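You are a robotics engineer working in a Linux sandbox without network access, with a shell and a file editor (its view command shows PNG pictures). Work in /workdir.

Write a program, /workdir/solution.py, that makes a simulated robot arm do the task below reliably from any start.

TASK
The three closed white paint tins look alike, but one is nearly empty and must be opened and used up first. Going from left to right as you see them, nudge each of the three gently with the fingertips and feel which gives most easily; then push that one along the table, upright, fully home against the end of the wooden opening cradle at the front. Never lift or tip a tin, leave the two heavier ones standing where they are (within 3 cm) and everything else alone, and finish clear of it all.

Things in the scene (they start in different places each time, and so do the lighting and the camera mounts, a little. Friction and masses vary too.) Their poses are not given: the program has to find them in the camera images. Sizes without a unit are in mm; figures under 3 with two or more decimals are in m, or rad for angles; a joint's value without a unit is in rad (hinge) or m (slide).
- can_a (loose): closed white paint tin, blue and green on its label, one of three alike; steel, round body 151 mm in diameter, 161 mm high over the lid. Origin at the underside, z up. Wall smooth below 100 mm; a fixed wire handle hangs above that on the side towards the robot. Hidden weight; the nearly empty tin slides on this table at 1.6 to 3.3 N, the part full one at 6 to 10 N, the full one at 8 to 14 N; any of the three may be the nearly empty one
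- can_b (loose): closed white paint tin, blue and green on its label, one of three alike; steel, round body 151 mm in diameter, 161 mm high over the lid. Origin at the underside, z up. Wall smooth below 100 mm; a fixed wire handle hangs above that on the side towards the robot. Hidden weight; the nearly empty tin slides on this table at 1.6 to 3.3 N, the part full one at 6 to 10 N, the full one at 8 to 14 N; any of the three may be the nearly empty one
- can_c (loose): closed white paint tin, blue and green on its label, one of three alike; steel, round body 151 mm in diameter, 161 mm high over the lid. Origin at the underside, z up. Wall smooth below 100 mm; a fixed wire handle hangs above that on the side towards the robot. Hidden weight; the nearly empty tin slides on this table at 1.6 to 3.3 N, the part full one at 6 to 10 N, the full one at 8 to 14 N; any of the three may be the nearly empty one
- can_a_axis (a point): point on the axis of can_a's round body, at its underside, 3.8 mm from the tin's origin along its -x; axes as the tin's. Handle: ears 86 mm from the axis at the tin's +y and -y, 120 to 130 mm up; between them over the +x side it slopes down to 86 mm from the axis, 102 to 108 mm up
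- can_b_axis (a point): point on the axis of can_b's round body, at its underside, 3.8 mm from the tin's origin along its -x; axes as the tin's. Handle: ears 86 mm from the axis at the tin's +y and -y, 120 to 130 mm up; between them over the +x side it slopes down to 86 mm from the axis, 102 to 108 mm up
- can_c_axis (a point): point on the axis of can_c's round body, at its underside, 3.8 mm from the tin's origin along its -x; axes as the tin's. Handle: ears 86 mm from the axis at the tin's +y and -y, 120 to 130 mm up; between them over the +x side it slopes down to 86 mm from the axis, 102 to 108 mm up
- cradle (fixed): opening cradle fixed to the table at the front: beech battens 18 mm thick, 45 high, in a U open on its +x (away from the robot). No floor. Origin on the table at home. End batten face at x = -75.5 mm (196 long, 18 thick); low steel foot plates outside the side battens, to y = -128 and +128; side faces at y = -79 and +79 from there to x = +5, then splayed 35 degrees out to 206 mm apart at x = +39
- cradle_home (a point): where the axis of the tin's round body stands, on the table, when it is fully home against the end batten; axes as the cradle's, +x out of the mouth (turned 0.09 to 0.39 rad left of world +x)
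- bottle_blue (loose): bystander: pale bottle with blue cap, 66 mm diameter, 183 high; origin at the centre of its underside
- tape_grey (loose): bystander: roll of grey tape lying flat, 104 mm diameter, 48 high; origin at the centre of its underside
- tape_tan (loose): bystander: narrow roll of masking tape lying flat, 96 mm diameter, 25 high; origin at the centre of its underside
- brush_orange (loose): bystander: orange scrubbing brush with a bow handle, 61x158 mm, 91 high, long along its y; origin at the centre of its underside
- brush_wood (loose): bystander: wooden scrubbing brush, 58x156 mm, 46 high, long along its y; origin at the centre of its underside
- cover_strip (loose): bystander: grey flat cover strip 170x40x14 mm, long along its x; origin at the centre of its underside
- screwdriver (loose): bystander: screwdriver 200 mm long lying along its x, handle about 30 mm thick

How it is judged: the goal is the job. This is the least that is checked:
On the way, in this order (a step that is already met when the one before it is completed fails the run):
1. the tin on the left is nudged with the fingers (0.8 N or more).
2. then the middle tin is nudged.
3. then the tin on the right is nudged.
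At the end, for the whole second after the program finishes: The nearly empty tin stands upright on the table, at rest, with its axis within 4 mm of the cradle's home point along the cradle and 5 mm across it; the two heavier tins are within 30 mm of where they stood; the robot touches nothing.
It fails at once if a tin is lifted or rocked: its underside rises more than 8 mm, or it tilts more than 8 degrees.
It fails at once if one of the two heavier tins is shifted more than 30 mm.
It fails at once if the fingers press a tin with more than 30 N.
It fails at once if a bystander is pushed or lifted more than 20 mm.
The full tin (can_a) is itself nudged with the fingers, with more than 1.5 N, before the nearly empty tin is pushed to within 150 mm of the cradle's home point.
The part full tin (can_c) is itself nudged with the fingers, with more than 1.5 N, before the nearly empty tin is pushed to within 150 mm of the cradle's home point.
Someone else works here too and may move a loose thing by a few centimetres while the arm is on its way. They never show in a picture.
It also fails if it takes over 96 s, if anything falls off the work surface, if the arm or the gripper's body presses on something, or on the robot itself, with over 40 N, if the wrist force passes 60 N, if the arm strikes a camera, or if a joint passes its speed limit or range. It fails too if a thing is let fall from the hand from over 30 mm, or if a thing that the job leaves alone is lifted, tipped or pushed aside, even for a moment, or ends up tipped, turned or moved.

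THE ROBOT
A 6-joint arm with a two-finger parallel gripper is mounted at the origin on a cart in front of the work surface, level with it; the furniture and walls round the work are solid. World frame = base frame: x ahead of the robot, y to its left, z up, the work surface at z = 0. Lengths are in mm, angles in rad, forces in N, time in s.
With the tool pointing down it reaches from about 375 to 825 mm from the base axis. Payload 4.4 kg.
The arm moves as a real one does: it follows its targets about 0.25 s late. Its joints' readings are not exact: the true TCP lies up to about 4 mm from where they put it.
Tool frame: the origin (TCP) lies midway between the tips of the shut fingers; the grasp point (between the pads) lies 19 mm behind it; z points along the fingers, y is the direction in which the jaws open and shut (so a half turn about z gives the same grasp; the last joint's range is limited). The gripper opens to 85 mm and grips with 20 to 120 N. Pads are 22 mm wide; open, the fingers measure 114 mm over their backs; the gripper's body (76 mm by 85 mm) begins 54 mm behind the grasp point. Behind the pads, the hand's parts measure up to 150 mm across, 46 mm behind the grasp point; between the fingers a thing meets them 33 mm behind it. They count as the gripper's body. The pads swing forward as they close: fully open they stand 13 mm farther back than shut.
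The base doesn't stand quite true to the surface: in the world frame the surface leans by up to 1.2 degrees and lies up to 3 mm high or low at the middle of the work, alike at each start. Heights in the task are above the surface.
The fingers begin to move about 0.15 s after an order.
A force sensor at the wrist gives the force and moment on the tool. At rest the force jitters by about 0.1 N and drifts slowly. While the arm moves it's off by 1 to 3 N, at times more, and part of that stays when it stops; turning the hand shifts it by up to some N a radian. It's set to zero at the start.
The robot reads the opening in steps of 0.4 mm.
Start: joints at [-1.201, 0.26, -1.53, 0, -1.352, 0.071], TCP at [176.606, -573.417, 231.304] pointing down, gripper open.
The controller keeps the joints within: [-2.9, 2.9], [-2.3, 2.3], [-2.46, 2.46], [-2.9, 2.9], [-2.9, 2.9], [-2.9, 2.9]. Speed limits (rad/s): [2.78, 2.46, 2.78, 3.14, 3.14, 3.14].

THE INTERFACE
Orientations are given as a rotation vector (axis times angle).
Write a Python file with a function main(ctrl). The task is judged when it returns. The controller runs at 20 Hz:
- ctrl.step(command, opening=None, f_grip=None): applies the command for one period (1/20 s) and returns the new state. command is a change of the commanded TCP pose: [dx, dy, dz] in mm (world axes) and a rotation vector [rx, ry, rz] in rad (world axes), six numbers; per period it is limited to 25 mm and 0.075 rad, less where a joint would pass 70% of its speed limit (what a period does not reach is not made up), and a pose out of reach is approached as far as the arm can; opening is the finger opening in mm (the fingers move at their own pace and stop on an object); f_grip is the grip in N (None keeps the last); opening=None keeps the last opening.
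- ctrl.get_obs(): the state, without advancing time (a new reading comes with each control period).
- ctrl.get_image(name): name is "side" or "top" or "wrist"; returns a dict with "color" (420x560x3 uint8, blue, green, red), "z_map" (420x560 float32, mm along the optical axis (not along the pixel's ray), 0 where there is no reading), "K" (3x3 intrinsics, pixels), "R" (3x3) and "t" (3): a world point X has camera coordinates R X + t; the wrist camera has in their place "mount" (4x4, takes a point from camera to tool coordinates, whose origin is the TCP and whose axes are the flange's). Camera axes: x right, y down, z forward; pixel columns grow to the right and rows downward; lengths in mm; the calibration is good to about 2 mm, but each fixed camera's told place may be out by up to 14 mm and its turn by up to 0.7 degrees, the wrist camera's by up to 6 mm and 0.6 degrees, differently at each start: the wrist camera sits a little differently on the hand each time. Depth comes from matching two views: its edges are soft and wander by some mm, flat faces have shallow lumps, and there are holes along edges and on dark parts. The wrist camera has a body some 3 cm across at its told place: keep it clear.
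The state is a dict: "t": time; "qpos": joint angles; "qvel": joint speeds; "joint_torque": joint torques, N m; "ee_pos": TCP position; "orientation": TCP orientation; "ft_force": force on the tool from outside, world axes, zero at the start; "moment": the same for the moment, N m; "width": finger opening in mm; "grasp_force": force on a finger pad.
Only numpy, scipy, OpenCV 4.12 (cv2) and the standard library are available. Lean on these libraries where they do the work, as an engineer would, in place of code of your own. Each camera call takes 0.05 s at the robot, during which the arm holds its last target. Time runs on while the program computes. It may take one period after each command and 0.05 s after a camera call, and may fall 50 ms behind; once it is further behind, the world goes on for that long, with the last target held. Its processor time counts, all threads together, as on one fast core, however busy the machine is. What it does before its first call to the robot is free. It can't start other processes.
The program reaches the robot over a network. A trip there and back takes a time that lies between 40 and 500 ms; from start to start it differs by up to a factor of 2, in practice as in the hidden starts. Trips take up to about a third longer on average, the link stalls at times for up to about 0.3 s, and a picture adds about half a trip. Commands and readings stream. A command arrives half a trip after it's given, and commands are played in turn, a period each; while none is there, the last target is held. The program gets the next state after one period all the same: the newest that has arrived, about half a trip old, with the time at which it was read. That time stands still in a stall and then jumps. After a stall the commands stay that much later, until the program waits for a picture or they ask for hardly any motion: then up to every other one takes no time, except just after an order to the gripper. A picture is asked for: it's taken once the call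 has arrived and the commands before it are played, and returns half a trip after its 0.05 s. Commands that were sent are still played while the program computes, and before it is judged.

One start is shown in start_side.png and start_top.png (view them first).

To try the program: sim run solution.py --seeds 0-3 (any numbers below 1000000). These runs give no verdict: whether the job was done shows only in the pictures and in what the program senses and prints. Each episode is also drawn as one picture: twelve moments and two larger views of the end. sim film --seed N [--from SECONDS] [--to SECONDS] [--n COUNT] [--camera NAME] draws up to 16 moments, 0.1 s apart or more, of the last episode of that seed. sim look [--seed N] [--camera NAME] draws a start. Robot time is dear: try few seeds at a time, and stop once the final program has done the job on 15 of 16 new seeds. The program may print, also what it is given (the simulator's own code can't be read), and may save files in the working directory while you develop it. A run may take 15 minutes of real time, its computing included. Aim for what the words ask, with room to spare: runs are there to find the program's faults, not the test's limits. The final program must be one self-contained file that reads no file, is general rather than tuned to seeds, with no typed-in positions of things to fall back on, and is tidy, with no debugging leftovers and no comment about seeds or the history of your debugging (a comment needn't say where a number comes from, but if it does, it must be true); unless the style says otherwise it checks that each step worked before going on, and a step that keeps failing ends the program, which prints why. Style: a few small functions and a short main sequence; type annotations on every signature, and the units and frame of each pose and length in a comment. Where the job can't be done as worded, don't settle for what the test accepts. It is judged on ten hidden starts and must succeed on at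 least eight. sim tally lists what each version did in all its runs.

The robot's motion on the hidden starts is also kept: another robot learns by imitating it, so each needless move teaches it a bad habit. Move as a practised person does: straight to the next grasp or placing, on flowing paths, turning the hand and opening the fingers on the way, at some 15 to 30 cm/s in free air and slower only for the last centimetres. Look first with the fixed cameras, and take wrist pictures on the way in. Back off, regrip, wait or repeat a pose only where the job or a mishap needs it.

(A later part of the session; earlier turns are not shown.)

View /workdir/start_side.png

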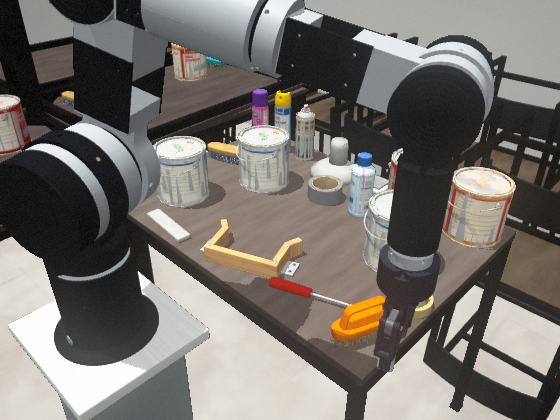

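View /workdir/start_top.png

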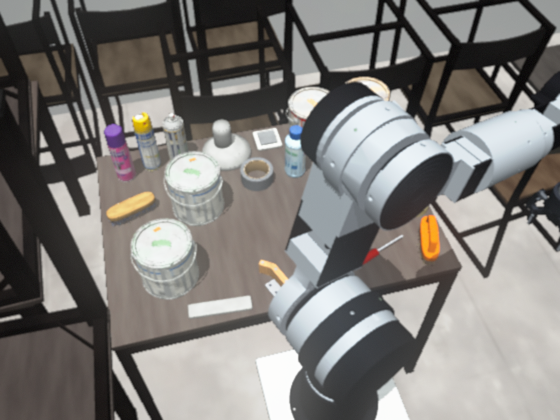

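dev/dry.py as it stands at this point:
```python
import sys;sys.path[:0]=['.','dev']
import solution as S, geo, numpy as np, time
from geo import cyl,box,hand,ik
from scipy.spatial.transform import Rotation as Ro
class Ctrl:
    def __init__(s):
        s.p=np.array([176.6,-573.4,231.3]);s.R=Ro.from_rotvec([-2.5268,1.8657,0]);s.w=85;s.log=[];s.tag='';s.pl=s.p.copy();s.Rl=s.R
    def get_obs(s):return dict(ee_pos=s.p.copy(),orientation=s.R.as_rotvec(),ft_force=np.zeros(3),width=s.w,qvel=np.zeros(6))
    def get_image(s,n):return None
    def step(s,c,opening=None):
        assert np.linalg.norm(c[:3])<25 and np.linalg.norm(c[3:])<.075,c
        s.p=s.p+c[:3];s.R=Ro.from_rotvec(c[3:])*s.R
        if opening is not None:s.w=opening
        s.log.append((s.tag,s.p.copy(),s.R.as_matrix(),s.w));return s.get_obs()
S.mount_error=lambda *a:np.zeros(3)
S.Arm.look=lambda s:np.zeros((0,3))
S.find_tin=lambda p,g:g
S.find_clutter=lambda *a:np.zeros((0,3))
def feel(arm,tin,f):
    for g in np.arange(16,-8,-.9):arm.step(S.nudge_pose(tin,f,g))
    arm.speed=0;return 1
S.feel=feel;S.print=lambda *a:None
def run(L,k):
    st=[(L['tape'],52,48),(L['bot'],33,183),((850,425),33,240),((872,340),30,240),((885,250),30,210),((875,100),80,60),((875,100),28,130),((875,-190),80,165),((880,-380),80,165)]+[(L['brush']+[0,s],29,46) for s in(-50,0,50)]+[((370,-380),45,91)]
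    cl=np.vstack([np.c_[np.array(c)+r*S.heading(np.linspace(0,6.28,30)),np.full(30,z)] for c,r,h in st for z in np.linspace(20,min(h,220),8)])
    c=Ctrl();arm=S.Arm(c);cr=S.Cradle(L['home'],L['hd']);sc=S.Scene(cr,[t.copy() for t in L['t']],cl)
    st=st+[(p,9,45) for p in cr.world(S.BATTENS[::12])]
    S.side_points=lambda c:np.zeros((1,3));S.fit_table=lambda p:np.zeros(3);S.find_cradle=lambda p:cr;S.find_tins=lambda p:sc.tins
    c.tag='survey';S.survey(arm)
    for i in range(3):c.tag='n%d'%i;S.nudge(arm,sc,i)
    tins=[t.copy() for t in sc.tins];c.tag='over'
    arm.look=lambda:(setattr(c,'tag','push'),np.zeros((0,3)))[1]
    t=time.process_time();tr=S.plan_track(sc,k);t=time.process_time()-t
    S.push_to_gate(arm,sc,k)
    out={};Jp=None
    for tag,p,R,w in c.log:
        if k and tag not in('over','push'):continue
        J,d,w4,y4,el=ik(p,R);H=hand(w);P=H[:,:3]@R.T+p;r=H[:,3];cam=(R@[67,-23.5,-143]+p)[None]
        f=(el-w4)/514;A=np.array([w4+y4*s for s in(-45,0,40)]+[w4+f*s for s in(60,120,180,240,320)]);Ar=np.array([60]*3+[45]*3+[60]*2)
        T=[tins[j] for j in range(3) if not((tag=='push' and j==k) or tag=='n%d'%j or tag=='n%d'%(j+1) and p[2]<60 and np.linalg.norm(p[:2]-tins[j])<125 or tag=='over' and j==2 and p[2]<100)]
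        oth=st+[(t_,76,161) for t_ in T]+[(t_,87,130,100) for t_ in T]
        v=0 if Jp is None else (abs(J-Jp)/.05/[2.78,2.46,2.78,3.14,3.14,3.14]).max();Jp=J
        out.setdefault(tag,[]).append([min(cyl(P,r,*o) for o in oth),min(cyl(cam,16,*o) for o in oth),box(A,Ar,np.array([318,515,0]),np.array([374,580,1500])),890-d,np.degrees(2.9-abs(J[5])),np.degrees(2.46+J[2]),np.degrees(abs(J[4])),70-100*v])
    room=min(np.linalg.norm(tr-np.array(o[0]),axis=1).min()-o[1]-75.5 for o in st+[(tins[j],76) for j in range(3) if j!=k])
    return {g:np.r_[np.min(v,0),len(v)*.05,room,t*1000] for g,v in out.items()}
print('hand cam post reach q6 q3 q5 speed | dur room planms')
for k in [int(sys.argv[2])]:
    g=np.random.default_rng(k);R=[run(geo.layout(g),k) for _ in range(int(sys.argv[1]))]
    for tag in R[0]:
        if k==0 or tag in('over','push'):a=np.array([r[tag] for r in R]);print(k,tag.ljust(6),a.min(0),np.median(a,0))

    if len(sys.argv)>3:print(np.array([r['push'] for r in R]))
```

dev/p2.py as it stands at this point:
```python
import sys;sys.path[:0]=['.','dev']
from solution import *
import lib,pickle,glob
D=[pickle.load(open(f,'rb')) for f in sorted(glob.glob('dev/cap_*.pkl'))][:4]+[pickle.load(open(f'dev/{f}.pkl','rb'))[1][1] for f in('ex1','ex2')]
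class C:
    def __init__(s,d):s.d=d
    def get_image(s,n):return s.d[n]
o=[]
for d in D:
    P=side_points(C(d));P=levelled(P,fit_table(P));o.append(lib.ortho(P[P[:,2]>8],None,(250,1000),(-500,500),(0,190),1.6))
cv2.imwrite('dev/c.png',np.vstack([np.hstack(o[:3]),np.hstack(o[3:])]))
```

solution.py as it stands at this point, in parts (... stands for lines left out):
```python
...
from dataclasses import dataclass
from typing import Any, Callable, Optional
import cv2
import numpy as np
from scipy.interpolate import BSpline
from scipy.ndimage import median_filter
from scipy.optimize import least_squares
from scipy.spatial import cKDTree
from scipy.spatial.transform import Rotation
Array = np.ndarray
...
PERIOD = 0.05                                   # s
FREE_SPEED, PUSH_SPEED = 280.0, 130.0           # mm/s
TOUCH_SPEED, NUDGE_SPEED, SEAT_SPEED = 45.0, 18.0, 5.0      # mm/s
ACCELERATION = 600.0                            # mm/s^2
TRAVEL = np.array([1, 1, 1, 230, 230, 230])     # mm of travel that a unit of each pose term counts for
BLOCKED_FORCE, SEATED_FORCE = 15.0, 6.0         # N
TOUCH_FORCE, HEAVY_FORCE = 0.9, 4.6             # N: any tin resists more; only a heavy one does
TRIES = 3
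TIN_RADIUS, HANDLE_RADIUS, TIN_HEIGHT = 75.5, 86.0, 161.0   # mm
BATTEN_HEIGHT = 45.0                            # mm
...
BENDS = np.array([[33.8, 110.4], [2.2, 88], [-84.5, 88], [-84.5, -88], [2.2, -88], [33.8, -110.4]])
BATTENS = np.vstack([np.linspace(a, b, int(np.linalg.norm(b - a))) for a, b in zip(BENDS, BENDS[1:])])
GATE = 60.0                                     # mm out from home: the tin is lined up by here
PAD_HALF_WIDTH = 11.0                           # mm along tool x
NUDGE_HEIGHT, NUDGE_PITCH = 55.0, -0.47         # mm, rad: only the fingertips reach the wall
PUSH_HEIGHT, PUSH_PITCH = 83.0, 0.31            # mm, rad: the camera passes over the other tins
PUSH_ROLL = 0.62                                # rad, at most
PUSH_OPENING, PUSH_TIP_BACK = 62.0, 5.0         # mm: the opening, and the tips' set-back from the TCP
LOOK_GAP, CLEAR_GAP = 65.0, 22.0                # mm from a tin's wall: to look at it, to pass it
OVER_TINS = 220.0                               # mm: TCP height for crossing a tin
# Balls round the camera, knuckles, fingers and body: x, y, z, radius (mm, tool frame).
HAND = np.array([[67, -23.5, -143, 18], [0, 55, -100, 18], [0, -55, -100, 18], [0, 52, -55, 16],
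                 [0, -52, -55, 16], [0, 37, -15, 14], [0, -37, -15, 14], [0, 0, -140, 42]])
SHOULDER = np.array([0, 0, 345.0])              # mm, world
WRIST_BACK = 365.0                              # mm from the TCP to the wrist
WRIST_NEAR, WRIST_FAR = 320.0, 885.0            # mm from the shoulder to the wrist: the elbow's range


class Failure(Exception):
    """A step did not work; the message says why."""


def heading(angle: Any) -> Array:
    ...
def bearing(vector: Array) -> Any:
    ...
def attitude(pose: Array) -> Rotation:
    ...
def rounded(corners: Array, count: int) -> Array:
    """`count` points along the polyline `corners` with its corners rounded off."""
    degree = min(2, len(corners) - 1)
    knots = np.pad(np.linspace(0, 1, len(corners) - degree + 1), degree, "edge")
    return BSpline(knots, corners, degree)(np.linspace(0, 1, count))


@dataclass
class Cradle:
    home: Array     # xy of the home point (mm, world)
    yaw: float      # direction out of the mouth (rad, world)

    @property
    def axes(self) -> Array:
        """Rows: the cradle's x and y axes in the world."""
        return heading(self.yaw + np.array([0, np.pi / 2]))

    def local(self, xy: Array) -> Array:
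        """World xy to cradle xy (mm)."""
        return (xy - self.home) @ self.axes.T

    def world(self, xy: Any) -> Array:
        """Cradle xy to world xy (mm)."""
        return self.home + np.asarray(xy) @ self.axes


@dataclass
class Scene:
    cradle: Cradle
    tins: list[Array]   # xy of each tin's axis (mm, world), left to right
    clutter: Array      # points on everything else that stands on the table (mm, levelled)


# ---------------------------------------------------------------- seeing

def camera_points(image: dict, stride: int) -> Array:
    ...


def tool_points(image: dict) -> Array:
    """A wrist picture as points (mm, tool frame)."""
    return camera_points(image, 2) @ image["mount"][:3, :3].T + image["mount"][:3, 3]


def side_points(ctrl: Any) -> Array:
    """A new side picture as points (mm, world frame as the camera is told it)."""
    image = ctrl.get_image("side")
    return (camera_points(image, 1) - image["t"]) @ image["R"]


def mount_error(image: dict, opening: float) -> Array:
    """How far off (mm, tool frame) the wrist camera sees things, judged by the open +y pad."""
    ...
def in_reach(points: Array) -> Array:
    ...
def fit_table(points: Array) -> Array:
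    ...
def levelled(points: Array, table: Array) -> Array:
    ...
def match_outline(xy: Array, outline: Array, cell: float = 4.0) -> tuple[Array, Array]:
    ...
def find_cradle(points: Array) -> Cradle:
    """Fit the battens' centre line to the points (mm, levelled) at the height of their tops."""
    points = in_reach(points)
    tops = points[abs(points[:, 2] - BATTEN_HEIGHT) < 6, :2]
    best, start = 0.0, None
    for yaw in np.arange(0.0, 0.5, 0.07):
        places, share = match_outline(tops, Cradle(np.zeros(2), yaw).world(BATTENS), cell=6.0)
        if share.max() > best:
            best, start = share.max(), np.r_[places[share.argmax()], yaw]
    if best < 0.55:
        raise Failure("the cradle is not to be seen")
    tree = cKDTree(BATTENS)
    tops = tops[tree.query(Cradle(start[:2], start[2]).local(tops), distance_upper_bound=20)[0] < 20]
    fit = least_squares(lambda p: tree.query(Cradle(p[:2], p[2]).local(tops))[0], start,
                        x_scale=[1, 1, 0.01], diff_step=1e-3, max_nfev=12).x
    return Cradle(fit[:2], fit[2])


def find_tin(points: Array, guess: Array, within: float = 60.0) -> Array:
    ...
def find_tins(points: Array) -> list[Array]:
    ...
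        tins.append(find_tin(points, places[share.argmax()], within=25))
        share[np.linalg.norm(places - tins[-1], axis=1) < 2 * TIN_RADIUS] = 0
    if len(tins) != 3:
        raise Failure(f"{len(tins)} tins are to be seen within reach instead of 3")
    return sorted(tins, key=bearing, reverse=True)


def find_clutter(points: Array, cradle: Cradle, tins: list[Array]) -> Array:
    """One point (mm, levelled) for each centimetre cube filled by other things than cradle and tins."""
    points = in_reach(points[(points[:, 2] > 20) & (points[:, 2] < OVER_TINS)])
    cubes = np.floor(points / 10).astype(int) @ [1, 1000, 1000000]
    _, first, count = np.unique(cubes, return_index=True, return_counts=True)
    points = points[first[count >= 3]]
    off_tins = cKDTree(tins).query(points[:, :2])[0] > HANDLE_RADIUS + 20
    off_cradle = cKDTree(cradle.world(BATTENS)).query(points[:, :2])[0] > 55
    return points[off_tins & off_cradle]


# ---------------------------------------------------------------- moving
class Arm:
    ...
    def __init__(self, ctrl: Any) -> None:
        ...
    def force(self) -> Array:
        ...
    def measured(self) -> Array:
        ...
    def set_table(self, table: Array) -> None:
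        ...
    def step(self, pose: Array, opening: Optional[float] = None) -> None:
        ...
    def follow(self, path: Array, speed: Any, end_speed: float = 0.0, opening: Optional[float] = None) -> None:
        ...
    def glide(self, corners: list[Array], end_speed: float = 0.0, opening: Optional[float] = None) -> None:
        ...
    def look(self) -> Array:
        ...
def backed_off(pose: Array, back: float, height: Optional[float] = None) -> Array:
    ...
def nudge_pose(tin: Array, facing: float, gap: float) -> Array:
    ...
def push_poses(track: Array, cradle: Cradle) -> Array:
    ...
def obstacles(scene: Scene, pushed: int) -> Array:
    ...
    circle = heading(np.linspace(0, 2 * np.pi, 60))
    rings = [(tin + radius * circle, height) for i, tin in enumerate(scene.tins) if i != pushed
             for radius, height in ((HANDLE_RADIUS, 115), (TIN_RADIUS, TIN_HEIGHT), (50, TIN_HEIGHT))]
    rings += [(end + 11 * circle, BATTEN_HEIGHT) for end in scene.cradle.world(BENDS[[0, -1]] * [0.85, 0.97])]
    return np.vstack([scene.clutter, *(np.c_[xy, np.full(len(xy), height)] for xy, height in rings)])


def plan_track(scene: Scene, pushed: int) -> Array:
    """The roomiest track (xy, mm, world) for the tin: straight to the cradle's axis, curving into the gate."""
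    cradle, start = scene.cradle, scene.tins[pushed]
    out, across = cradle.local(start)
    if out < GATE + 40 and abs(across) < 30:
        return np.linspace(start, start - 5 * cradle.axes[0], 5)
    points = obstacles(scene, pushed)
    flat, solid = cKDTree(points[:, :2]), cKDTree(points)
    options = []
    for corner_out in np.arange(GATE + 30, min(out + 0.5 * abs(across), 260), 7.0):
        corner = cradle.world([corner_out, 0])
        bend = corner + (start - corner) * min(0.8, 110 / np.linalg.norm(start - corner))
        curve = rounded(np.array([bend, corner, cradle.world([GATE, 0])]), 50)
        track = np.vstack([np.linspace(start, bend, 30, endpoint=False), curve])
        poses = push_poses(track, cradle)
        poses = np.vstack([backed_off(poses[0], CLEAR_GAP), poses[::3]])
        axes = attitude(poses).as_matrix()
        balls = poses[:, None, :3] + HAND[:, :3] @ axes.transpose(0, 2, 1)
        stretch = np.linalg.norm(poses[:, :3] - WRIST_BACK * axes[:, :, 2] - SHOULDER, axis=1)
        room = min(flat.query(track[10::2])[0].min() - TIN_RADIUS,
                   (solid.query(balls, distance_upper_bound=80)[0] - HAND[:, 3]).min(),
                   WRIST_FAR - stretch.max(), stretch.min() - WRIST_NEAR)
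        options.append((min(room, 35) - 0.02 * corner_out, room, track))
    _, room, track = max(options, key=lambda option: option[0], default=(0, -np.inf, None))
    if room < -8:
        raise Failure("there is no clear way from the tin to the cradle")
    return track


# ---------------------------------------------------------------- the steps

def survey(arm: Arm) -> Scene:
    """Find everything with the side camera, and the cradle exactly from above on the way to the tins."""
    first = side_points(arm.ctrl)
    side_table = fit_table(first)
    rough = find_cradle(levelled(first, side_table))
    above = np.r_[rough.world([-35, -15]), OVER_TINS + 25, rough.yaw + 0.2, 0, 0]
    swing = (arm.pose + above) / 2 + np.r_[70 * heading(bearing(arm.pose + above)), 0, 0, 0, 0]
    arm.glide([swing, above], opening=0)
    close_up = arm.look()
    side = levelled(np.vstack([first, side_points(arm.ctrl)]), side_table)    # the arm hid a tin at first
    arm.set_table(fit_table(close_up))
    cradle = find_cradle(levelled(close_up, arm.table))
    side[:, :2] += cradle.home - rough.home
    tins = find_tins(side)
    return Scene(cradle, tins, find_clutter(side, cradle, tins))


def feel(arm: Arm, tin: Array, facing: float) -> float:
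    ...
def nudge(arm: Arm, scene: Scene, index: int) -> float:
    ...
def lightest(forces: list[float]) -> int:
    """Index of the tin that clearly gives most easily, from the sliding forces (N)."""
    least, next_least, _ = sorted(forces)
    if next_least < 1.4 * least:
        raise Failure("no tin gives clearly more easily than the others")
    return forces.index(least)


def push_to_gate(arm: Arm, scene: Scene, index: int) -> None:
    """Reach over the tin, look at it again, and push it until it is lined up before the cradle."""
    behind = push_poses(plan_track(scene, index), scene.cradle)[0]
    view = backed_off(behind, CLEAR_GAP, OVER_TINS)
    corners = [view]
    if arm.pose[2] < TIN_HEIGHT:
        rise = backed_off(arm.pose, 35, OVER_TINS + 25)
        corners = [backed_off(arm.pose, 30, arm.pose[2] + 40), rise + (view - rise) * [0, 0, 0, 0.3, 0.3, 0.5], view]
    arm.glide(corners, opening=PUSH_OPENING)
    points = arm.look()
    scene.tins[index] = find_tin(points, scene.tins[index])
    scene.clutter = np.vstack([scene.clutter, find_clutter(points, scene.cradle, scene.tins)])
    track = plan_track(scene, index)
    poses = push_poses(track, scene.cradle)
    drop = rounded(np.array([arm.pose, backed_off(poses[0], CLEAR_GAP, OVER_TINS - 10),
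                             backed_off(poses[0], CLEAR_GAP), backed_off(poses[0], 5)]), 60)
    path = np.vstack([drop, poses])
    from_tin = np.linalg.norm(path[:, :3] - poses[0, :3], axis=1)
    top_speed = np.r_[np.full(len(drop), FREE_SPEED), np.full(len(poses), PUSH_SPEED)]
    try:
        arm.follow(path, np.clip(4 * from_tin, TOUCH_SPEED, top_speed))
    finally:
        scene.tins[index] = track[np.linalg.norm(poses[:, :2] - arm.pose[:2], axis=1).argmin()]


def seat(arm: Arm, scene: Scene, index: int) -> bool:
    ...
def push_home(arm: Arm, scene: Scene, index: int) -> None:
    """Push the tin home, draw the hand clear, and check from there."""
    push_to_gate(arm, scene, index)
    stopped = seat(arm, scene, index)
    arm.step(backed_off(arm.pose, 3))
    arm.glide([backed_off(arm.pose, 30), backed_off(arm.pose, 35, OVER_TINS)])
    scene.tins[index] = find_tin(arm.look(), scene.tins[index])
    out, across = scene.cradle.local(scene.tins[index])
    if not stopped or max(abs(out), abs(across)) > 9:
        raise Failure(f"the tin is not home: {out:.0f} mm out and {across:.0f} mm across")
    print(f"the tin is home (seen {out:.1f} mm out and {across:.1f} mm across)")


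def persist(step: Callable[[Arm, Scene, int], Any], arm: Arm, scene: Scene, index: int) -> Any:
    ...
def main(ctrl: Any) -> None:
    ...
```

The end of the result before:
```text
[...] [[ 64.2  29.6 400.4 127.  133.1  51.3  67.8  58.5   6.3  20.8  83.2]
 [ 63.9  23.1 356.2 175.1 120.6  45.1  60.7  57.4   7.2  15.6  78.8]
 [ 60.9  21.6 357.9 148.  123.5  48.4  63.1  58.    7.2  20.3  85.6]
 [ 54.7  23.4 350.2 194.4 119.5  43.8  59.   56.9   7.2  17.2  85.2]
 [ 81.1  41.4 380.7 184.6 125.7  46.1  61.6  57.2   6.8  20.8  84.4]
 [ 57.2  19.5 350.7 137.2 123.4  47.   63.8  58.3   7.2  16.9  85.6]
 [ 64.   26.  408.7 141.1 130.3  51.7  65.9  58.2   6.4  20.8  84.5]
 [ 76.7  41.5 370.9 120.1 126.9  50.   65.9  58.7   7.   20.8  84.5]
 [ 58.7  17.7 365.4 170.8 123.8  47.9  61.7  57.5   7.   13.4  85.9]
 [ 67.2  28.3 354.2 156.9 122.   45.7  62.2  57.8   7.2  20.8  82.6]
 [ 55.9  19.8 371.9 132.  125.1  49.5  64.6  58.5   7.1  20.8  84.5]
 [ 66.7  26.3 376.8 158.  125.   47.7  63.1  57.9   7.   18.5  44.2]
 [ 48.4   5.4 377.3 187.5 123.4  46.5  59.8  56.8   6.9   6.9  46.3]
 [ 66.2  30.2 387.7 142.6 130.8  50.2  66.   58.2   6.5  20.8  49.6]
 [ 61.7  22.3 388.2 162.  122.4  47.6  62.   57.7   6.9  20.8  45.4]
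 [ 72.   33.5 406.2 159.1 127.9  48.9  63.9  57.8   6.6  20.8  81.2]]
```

```bash
cd /workdir; python3 - <<'E'
s=open('solution.py').read()
a=s.index('def plan_track');b=s.index('# ---------------------------------------------------------------- the steps')
s=s[:a]+'''def clearances(track: Array, scene: Scene, flat: cKDTree, solid: cKDTree, tall: cKDTree) -> Array:
    """Room (mm) on a track for the tin, the camera, the hand, the forearm, and the elbow at either limit."""
    poses = push_poses(track, scene.cradle)
    poses = np.vstack([backed_off(poses[0], CLEAR_GAP), poses[::4]])
    axes = attitude(poses).as_matrix()
    balls = poses[:, None, :3] + HAND[:, :3] @ axes.transpose(0, 2, 1)
    hand = solid.query(balls, distance_upper_bound=90)[0] - HAND[:, 3]
    wrists = poses[:, :3] - WRIST_BACK * axes[:, :, 2]
    forearm = [wrists[:, :2] + out * heading(bearing(wrists)) + left * heading(bearing(wrists) + np.pi / 2)
               for out, left in FOREARM]
    stretch = np.linalg.norm(wrists - SHOULDER, axis=1)
    return np.array([flat.query(track[8::2], distance_upper_bound=150)[0].min() - TIN_RADIUS,
                     hand[:, 0].min(), hand[:, 1:].min(), tall.query(forearm)[0].min() - FOREARM_RADIUS,
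                     WRIST_FAR - stretch.max(), stretch.min() - WRIST_NEAR])


def plan_track(scene: Scene, pushed: int) -> Array:
    """The roomiest of a family of smooth tracks (xy, mm, world) from the tin into the cradle's gate."""
    cradle, start = scene.cradle, scene.tins[pushed]
    out, across = cradle.local(start)
    if out < GATE + 40 and abs(across) < 30:
        return np.linspace(start, start - 5 * cradle.axes[0], 5)
    tracks = []
    for corner_out in np.arange(GATE + 30, min(out + 0.5 * abs(across), 220), 10.0):
        corner = cradle.world([corner_out, 0])
        for bow in (0, -0.08, 0.08):
            middle = (start + corner) / 2 + bow * (corner - start)[::-1] * [-1, 1]
            tracks.append(rounded(np.array([start, middle, corner, cradle.world([GATE, 0])]), 81))
    points = obstacles(scene, pushed)
    trees = cKDTree(points[:, :2]), cKDTree(points), cKDTree(scene.furniture)
    room = np.array([clearances(track, scene, *trees) for track in tracks]).reshape(-1, 6)
    if not (room > -8).all(1).any():
        raise Failure("there is no clear way from the tin to the cradle")
    return tracks[np.exp(-room / 12).sum(1).argmin()]


'''+s[b:]
s=s.replace("SHOULDER =","# The forearm seen from above: discs at (outwards, leftwards) of the wrist, with a margin (mm).\nFOREARM, FOREARM_RADIUS = [(0, 0), (0, 95), (-100, 55), (-200, 55)], 65.0\nSHOULDER =")
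s=s.replace("(mm, levelled)\n\n\n# ---------------------------------------------------------------- seeing","(mm, levelled)\n    furniture: Array    # xy (mm, world) of things that reach up to the forearm\n\n\n# ---------------------------------------------------------------- seeing")
s=s.replace('''def side_points(ctrl: Any) -> Array:
    """A new side picture as points (mm, world frame as the camera is told it)."""
    image = ctrl.get_image("side")''','''def fixed_points(ctrl: Any, camera: str) -> Array:
    """A new picture from a fixed camera as points (mm, world frame as the camera is told it)."""
    image = ctrl.get_image(camera)''').replace("first = side_points(arm.ctrl)",'first, top = fixed_points(arm.ctrl, "side"), fixed_points(arm.ctrl, "top")').replace("side_points(arm.ctrl)",'fixed_points(arm.ctrl, "side")')
s=s.replace("    return Scene(cradle, tins, find_clutter(side, cradle, tins))","    return Scene(cradle, tins, find_clutter(side, cradle, tins), solid_points(top, 280, 480, 5)[:, :2])")
s=s.replace('''def find_clutter(points: Array, cradle: Cradle, tins: list[Array]) -> Array:
    """One point (mm, levelled) for each centimetre cube filled by other things than cradle and tins."""
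    points = in_reach(points[(points[:, 2] > 20) & (points[:, 2] < OVER_TINS)])
    cubes = np.floor(points / 10).astype(int) @ [1, 1000, 1000000]
    _, first, count = np.unique(cubes, return_index=True, return_counts=True)
    points = points[first[count >= 3]]
''','''def solid_points(points: Array, low: float, high: float, least: int) -> Array:
    """One point for each centimetre cube, `low` to `high` mm up, that holds at `least` so many points."""
    points = in_reach(points[(points[:, 2] > low) & (points[:, 2] < high)])
    cubes = np.floor(points / 10).astype(int) @ [1, 1000, 1000000]
    _, first, count = np.unique(cubes, return_index=True, return_counts=True)
    return points[first[count >= least]]


def find_clutter(points: Array, cradle: Cradle, tins: list[Array]) -> Array:
    """Points (mm, levelled) on the things on the table other than cradle and tins."""
    points = solid_points(points, 20, OVER_TINS, 3)
''')
open('solution.py','w').write(s)
s=open('dev/dry.py').read()
s=s.replace("for t in L['t']],cl)","for t in L['t']],cl,np.array([(x,522.) for x in range(322,372,8)]))").replace("S.side_points=lambda c:","S.fixed_points=lambda c,n:")
open('dev/dry.py','w').write(s)
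E
cat > dev/p3.py <<'E'
import sys;sys.path[:0]=['.','dev']
from solution import *
import pickle,glob,cProfile
np.set_printoptions(precision=0,suppress=True,linewidth=200)
D=[pickle.load(open(f,'rb')) for f in sorted(glob.glob('dev/cap_*.pkl'))]
class C:
    def __init__(s,d):s.d=d
    def get_image(s,n):return s.d[n]
for d in D:
    P=solid_points(fixed_points(C(d),'top'),280,480,3);print(len(P),P.min(0),P.max(0))
P=fixed_points(C(d),'side');P=levelled(P,fit_table(P))
cProfile.run('find_cradle(P)',sort='tottime')
E
export OMP_NUM_THREADS=1; python3 dev/p3.py | head -22; for k in 0 1 2; do python3 dev/dry.py 16 $k v > dev/o$k & done; wait; cat dev/o[012]
```

```text
118 [327. 504. 282.] [488. 692. 480.]
117 [319. 523. 284.] [349. 569. 479.]
126 [339. 513. 283.] [507. 706. 480.]
150 [339. 503. 286.] [497. 697. 480.]
140 [328. 502. 284.] [490. 694. 480.]
112 [325. 510. 288.] [359. 556. 480.]
         6195 function calls (6137 primitive calls) in 0.250 seconds

   Ordered by: internal time

   ncalls  tottime  percall  cumtime  percall filename:lineno(function)
        8    0.185    0.023    0.185    0.023 {filter2D}
       42    0.016    0.000    0.023    0.001 solution.py:190(<lambda>)
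        1    0.006    0.006    0.006    0.006 solution.py:141(in_reach)
        8    0.005    0.001    0.195    0.024 solution.py:161(match_outline)
      219    0.004    0.000    0.004    0.000 {method 'reduce' of 'numpy.ufunc' objects}
       10    0.003    0.000    0.003    0.000 lapack.py:1025(_compute_lwork)
        1    0.002    0.002    0.250    0.250 solution.py:177(find_cradle)
       43    0.002    0.000    0.004    0.000 solution.py:92(local)
       10    0.002    0.000    0.005    0.000 _decomp_svd.py:16(svd)
        8    0.001    0.000    0.002    0.000 numeric.py:1779(indices)
       51    0.001    0.000    0.001    0.000 shape_base.py:380(stack)
hand cam post reach q6 q3 q5 speed | dur room planms
0 survey [147.8 243.8 372.  241.6 133.3  17.4  76.4  45.4   3.    4.8  70.5] [149.3 258.3 380.5 241.7 142.3  19.7  76.5  46.9   3.   17.2  86.2]
0 n0     [ 25.4 114.4 295.3 318.6  45.   15.9  58.4  29.5   4.    4.8  70.5] [ 45.9 134.8 316.9 330.5  49.   18.8  61.4  32.    4.1  17.2  86.2]
0 n1     [ 36.8  43.  277.6 298.8  50.8  26.5  38.6  36.5   3.4   4.8  70.5] [ 38.7  44.1 298.  335.   55.1  29.4  41.9  37.9   3.5  17.2  86.2]
0 n2     [ 29.8  41.8 292.8 299.6  58.2  21.3  36.1  12.    4.5   4.8  70.5] [ 31.4  42.6 309.3 335.6  61.7  22.7  36.8  13.3   4.6  17.2  86.2]
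0 over   [ 15.3  87.9  26.3 328.6  64.6   8.7  43.7  26.3   4.3   4.8  70.5] [ 15.7  88.6 124.  339.8  68.4  15.6  46.4  27.3   4.5  17.2  86.2]
0 push   [ 17.4  13.8  47.6 209.8 113.3   0.9  34.3  45.    6.2   4.8  70.5] [ 30.   20.3 112.1 240.3 122.1   8.1  39.6  48.8   6.7  17.2  86.2]
[[ 17.4  13.8 106.2 240.9 124.3  10.1  41.6  50.    6.5   4.8 132.6]
 [ 37.8  24.4 103.2 254.  123.3   9.9  41.6  50.    6.7  20.8 143.3]
 [ 30.1  22.2  92.1 251.  126.4  12.1  42.8  50.8   6.2  17.7 124.5]
 [ 22.9  14.1 111.8 232.1 122.2   9.2  39.6  49.1   6.9  16.2 127.2]
 [ 24.3  15.  112.5 243.8 122.3   6.3  39.6  48.5   6.7  12.5 128.1]
 [ 57.6  42.1 105.  245.8 122.    8.6  40.1  49.    6.6  20.8  80.9]
 [ 37.7  23.1  47.6 259.3 123.6  22.7  50.8  54.1   6.3  16.9 128. ]
 [ 35.3  18.9 118.9 233.6 120.3   7.6  39.   48.5   7.1  20.   73.3]
 [ 38.9  21.6 135.3 212.7 114.4   3.   35.5  46.    7.3  13.3  73. ]
 [ 29.9  17.2 115.5 218.7 117.6   6.7  37.3  47.6   7.2  17.5  70.5]
 [ 23.1  16.3 125.7 236.2 117.    2.1  37.   46.6   6.8  18.7  73.9]
 [ 40.7  22.2 137.7 209.8 113.3   0.9  34.3  45.    7.2  11.9  78.3]
 [ 23.2  17.5  98.2 244.9 125.4  11.3  41.7  50.2   6.4  16.6 147.3]
 [ 46.7  26.6 124.6 230.8 118.8   3.9  37.   46.9   7.   20.8  91.4]
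 [ 26.   17.6 114.7 239.6 120.1   4.8  38.6  47.8   6.6  14.9  73.1]
 [ 27.9  22.5 100.9 249.7 124.4  11.2  41.8  50.4   6.5  20.8  75. ]]
hand cam post reach q6 q3 q5 speed | dur room planms
1 over   [17.  72.7 46.4 28.2 64.  29.7 44.2 25.5  3.5 -2.3 79.9] [ 17.6  90.5  83.4  49.   69.7  31.6  45.7  28.5   3.7  20.8 111.5]
1 push   [ 10.6  44.   46.4  28.4 136.7  46.1  67.4  51.1   4.7  -2.3  79.9] [ 23.3  59.6  83.3  49.1 139.8  50.6  70.9  56.2   5.2  20.8 111.5]
[[ 12.3  59.3  61.4  54.3 137.7  46.1  67.4  53.    5.6   4.8 130.8]
 [ 39.7  59.9 122.   36.4 141.3  49.6  77.6  56.7   4.7  20.8 135. ]
 [ 31.5  52.5  82.1  28.4 138.3  49.9  69.8  51.1   5.6  20.8 136.8]
 [ 26.8  52.7 113.9  39.6 141.4  53.1  76.8  57.1   4.8  20.8 137.6]
 [ 17.  111.4  84.5 104.5 137.8  50.   68.7  55.2   5.3  20.8  97.1]
 [ 23.7  54.8  72.4  34.3 136.9  51.9  69.1  52.3   5.8   9.7  93.2]
 [ 37.9  51.2 110.4  44.  147.4  50.6  75.5  55.7   4.9  20.8 106.9]
 [ 14.2  91.6  67.8  57.1 144.5  49.   73.3  56.7   5.1   6.6  83.6]
 [ 30.9  44.   89.1  36.2 138.6  50.6  68.9  51.9   5.7  20.8  79.9]
 [ 23.   49.7  69.1  36.5 139.3  48.3  67.6  51.8   5.9   9.2  85.8]
 [ 10.6  78.3  46.4 117.6 140.3  51.3  68.7  59.7   5.6  13.9 116.1]
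 [ 25.2  45.  104.8  38.3 144.   52.1  76.5  56.9   5.1  20.8 128.3]
 [ 14.4  88.1  69.9  69.2 141.5  52.9  72.9  58.2   5.   -2.3 137.1]
 [ 18.7  96.3 103.9  83.6 144.   51.8  73.9  57.3   4.9  20.8  87.4]
 [ 14.3 105.8  74.7  90.  136.7  49.1  71.7  57.1   5.5   4.9  98.7]
 [ 26.1 115.6 105.4 113.7 137.2  51.2  70.   55.6   4.9  20.8 142. ]]
hand cam post reach q6 q3 q5 speed | dur room planms
2 over   [ 20.9  93.  411.3 146.4  63.2  27.8  44.2  23.8   2.1   4.7  69.6] [ 20.9  93.2 435.9 177.9  68.5  30.5  46.3  27.1   2.1  20.8 104.9]
2 push   [ 51.3  16.1 350.8 146.6 125.8  47.   56.2  56.3   6.2   4.7  69.6] [ 64.   30.3 374.8 178.  130.2  51.3  61.2  57.3   6.9  20.8 104.9]
[[ 65.4  38.6 401.  146.6 137.5  51.3  66.2  58.    6.2  20.8 126.2]
 [ 59.3  24.  356.8 200.8 126.   48.8  57.2  56.7   7.2  20.8 132.1]
 [ 63.   30.7 359.  169.6 130.2  51.8  61.2  57.6   7.   18.9 132.8]
 [ 59.2  29.1 350.8 202.1 125.8  47.   56.2  56.3   7.1  19.5 131.7]
 [ 82.1  49.5 381.1 203.7 130.7  49.7  59.4  56.7   6.6  20.8 129.7]
 [ 52.8  23.7 351.7 164.8 129.7  51.   61.5  57.6   7.1  19.7 130.4]
 [ 69.   35.5 409.4 161.  134.9  53.6  63.9  57.8   6.3  20.8  72.4]
 [ 70.9  44.5 371.7 146.8 132.4  50.4  63.7  58.1   6.9  20.8 113.5]
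 [ 57.5  20.8 365.8 196.1 128.6  51.3  58.4  56.9   6.9  17.   96.4]
 [ 74.6  44.2 355.6 174.3 130.2  49.6  61.2  57.4   7.   20.8  70.2]
 [ 51.3  23.1 372.4 158.9 130.6  52.3  62.   57.8   6.9  20.8  71.8]
 [ 65.8  30.2 377.2 184.2 130.   51.7  60.2  57.2   6.9  20.8  69.6]
 [ 56.5  16.1 377.9 198.8 129.3  49.6  57.8  56.5   6.8   4.7  70.1]
 [ 60.9  30.1 387.9 170.6 134.   51.6  62.9  57.6   6.4  20.8 114.9]
 [ 65.   30.4 388.9 186.5 128.1  51.8  59.2  57.2   6.8  20.8  73. ]
 [ 74.4  39.9 406.6 181.8 132.2  52.6  61.4  57.3   6.5  20.8  78.4]]
```

```bash
cd /workdir; python3 - <<'E'
s=open('solution.py').read()
s=s.replace("320.0, 885.0","335.0, 885.0").replace("[0].min() - TIN_RADIUS,\n","[0].min() - TIN_RADIUS - 6,\n").replace("(room > -8)","(room > -12)")
s=s.replace("np.arange(0.0, 0.5, 0.07)","np.arange(0.09, 0.4, 0.1)").replace("solid_points(top, 280, 480, 5)","solid_points(top, 280, 480, 3)")
open('solution.py','w').write(s)
E
cat > dev/tail.py <<'E'

import pickle as _pk, time as _tm
class _W:
    def __init__(s,c):s.c=c;s.L=[];s.I=[];s.tag=''
    def step(s,cmd,opening=None,f_grip=None):
        o=s.c.step(cmd,opening=opening);s.L.append((s.tag,np.array(cmd),dict(o)));return o
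    def get_obs(s):return s.c.get_obs()
    def get_image(s,n):
        im=s.c.get_image(n);s.I.append((s.tag,n,im,dict(s.c.get_obs())));return im
_main=main
def main(ctrl):
    w=_W(ctrl);G=globals();np.set_printoptions(precision=1,suppress=True)
    def wrap(n,show):
        f=G[n]
        def g(*a,**k):
            old=w.tag;w.tag=n
            try:r=f(*a,**k)
            finally:w.tag=old
            if show:
                m=show(a,r)
                if m:print('  [%.1f]'%ctrl.get_obs()['t'],n,m)
            return r
        G[n]=g
    wrap('survey',lambda a,r:f'{r.cradle.home} {r.cradle.yaw:.2f} {r.tins} mount {a[0].mount_error}')
    wrap('find_tin',lambda a,r:None if np.ndim(a[1])and len(w.I)<6 else f'{r} moved {r-a[1]}')
    def pl(a,r):
        p=obstacles(*a);return f'room {clearances(r,a[0],cKDTree(p[:,:2]),cKDTree(p),cKDTree(a[0].furniture))}' if len(r)>9 and w.I[-1][0]=='push_to_gate' else None
    wrap('plan_track',pl)
    wrap('seat',lambda a,r:f'{r} {a[1].cradle.local(a[1].tins[a[2]])}')
    for n in('feel','nudge','push_to_gate','push_home'):wrap(n,None)
    try:_main(w)
    finally:
        k='%d'%(abs(w.I[1][2]['t'][0])*1000%1e5);print('log',k);_pk.dump((w.L,w.I),open(f'/workdir/dev/log_{k}.pkl','wb'))
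E
cat > dev/go.sh <<'E'
cd /workdir; cat solution.py dev/tail.py > dev/run.py; sim run dev/run.py --seeds $1
E
sh dev/go.sh 0-2
```

```text
seed 0: ran (36.63 s, 0.19 s of it while the program computed)
  peaks (forces smoothed over 0.04 s; joint_speed as a share of its limit): {'wrist_N': 14.2, 'joint_speed': 0.51}
  printed:
      [4.4] survey [399.4  -9. ] 0.35 [array([447.2, 321.3]), array([688. , 246.4]), array([ 627.9, -282.4])] mount [-4.1  2.3  0. ]
      [7.0] find_tin [446.8 310.6] moved [ -0.4 -10.7]
    tin 1 from the left gives at 6.3 N
      [11.4] find_tin [685.3 235.5] moved [ -2.8 -10.9]
    tin 2 from the left gives at 1.8 N
      [17.0] find_tin [ 624.5 -284. ] moved [-3.4 -1.7]
    tin 3 from the left gives at 8.7 N
      [23.7] find_tin [688.7 247.2] moved [-2.2  4.2]
      [23.7] plan_track room [ 19.1   inf  14.5  55.8  76.7 307.7]
      [29.5] find_tin [460.5  13.2] moved [4.7 1.8]
      [33.5] seat True [ 0.6 -0.1]
      [35.3] find_tin [400.6  -7.1] moved [0.6 1.8]
    the tin is home (seen 1.8 mm out and 1.4 mm across)
    log 62929
seed 1: ran (37.29 s, 0.2 s of it while the program computed)
  peaks (forces smoothed over 0.04 s; joint_speed as a share of its limit): {'wrist_N': 10.63, 'joint_speed': 0.49}
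  printed:
      [4.1] survey [419.  -23.6] 0.25 [array([443.7, 315.5]), array([672.5, 236.2]), array([ 631.7, -289.6])] mount [-3.1 -3.5  0. ]
      [6.9] find_tin [443.2 310.3] moved [-0.6 -5.1]
    tin 1 from the left gives at 1.9 N
      [11.3] find_tin [673.4 230.8] moved [ 0.9 -5.5]
    tin 2 from the left gives at 9.4 N
      [17.0] find_tin [ 631.6 -291. ] moved [-0.1 -1.4]
    tin 3 from the left gives at 5.6 N
      [24.4] find_tin [435.6 319. ] moved [-4.4 -0.3]
      [24.4] plan_track room [ 15.3  14.3  29.7  99.1 210.5  57.7]
    trying again: no tin is to be seen near [477.  -9.]
    trying again: no tin is to be seen near [477.  -9.]
      [33.9] find_tin [455.2  14.7] moved [-22.   23.5]
    stopped: no tin is to be seen near [450.  14.]
    log 81573
seed 2: ran (37.85 s, 0.17 s of it while the program computed)
  peaks (forces smoothed over 0.04 s; joint_speed as a share of its limit): {'wrist_N': 14.5, 'joint_speed': 0.5}; upsets: ['can_b was moved 19 mm at 7.1 s']
  printed:
      [4.4] survey [415.3 -32.9] 0.37 [array([437. , 316.2]), array([682.3, 231.3]), array([ 616. , -288.6])] mount [-5.3  0.8  0. ]
      [7.2] find_tin [438.  313.2] moved [ 1.  -3.1]
    tin 1 from the left gives at 7.5 N
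      [11.8] find_tin [697.3 217.1] moved [ 15.  -14.3]
    tin 2 from the left gives at 1.7 N
      [17.6] find_tin [ 611.7 -292.6] moved [-4.3 -4. ]
    tin 3 from the left gives at 5.5 N
      [24.4] find_tin [701.6 229.9] moved [-1.   4.5]
      [24.4] plan_track room [ 19.   60.   22.2 104.6  35.1 319.3]
      [29.9] find_tin [475.8 -13.3] moved [ 4.6 -2.2]
      [34.7] seat True [-2.4 -0.3]
      [36.5] find_tin [414.8 -32. ] moved [1.6 2. ]
    the tin is home (seen -0.1 mm out and 1.0 mm across)
    log 67976
seed 0 drawn, picture: /workdir/pics/film_11_0.png
seed 1 drawn, picture: /workdir/pics/film_11_1.png
seed 2 drawn, picture: /workdir/pics/film_11_2.png
3 run
```

View /workdir/pics/film_11_1.png

```bash
cd /workdir; cat > dev/show.py <<'E'
import sys;sys.path[:0]=['.','dev']
import pickle,numpy as np,cv2,lib
from scipy.spatial.transform import Rotation as Ro
np.set_printoptions(precision=1,suppress=True,linewidth=200)
def plot(L,W=1800,H=300):
    t=np.array([l[2]['t'] for l in L]);F=np.array([l[2]['ft_force'] for l in L]);P=np.array([l[2]['ee_pos'] for l in L])
    img=np.full((H,W,3),255,np.uint8);X=lambda t:(t*W/45).astype(int) if np.ndim(t) else int(t*W/45)
    for f in range(-15,16,5):cv2.line(img,(0,H//2-f*9),(W,H//2-f*9),(210,210,210));cv2.putText(img,str(f),(0,H//2-f*9),0,.4,0)
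    for s in range(0,45,2):cv2.putText(img,str(s),(X(s),H-3),0,.4,0)
    for i,c in enumerate([(0,0,255),(0,160,0),(255,0,0)]):cv2.polylines(img,[np.c_[X(t),H//2-F[:,i]*9].astype(np.int32)],False,c)
    v=np.linalg.norm([l[1][:3] for l in L],axis=1)*20;cv2.polylines(img,[np.c_[X(t),H-12-v/4].astype(np.int32)],False,(0,0,0))
    return img
if __name__=='__main__':
    D=[pickle.load(open(f'dev/log_{k}.pkl','rb')) for k in sys.argv[1:]]
    cv2.imwrite('dev/a.png',np.vstack([plot(d[0]) for d in D]))
    W=[cv2.resize(i[2]['color'],(420,315)) for i in D[0][1] if i[1]=='wrist'][1:13];W+=[W[0]*0]*(-len(W)%4)
    cv2.imwrite('dev/b.png',np.vstack([np.hstack(W[i:i+4]) for i in range(0,len(W),4)]))
E
python3 dev/show.py 81573 62929 67976
```

View /workdir/dev/a.png

View /workdir/dev/b.png

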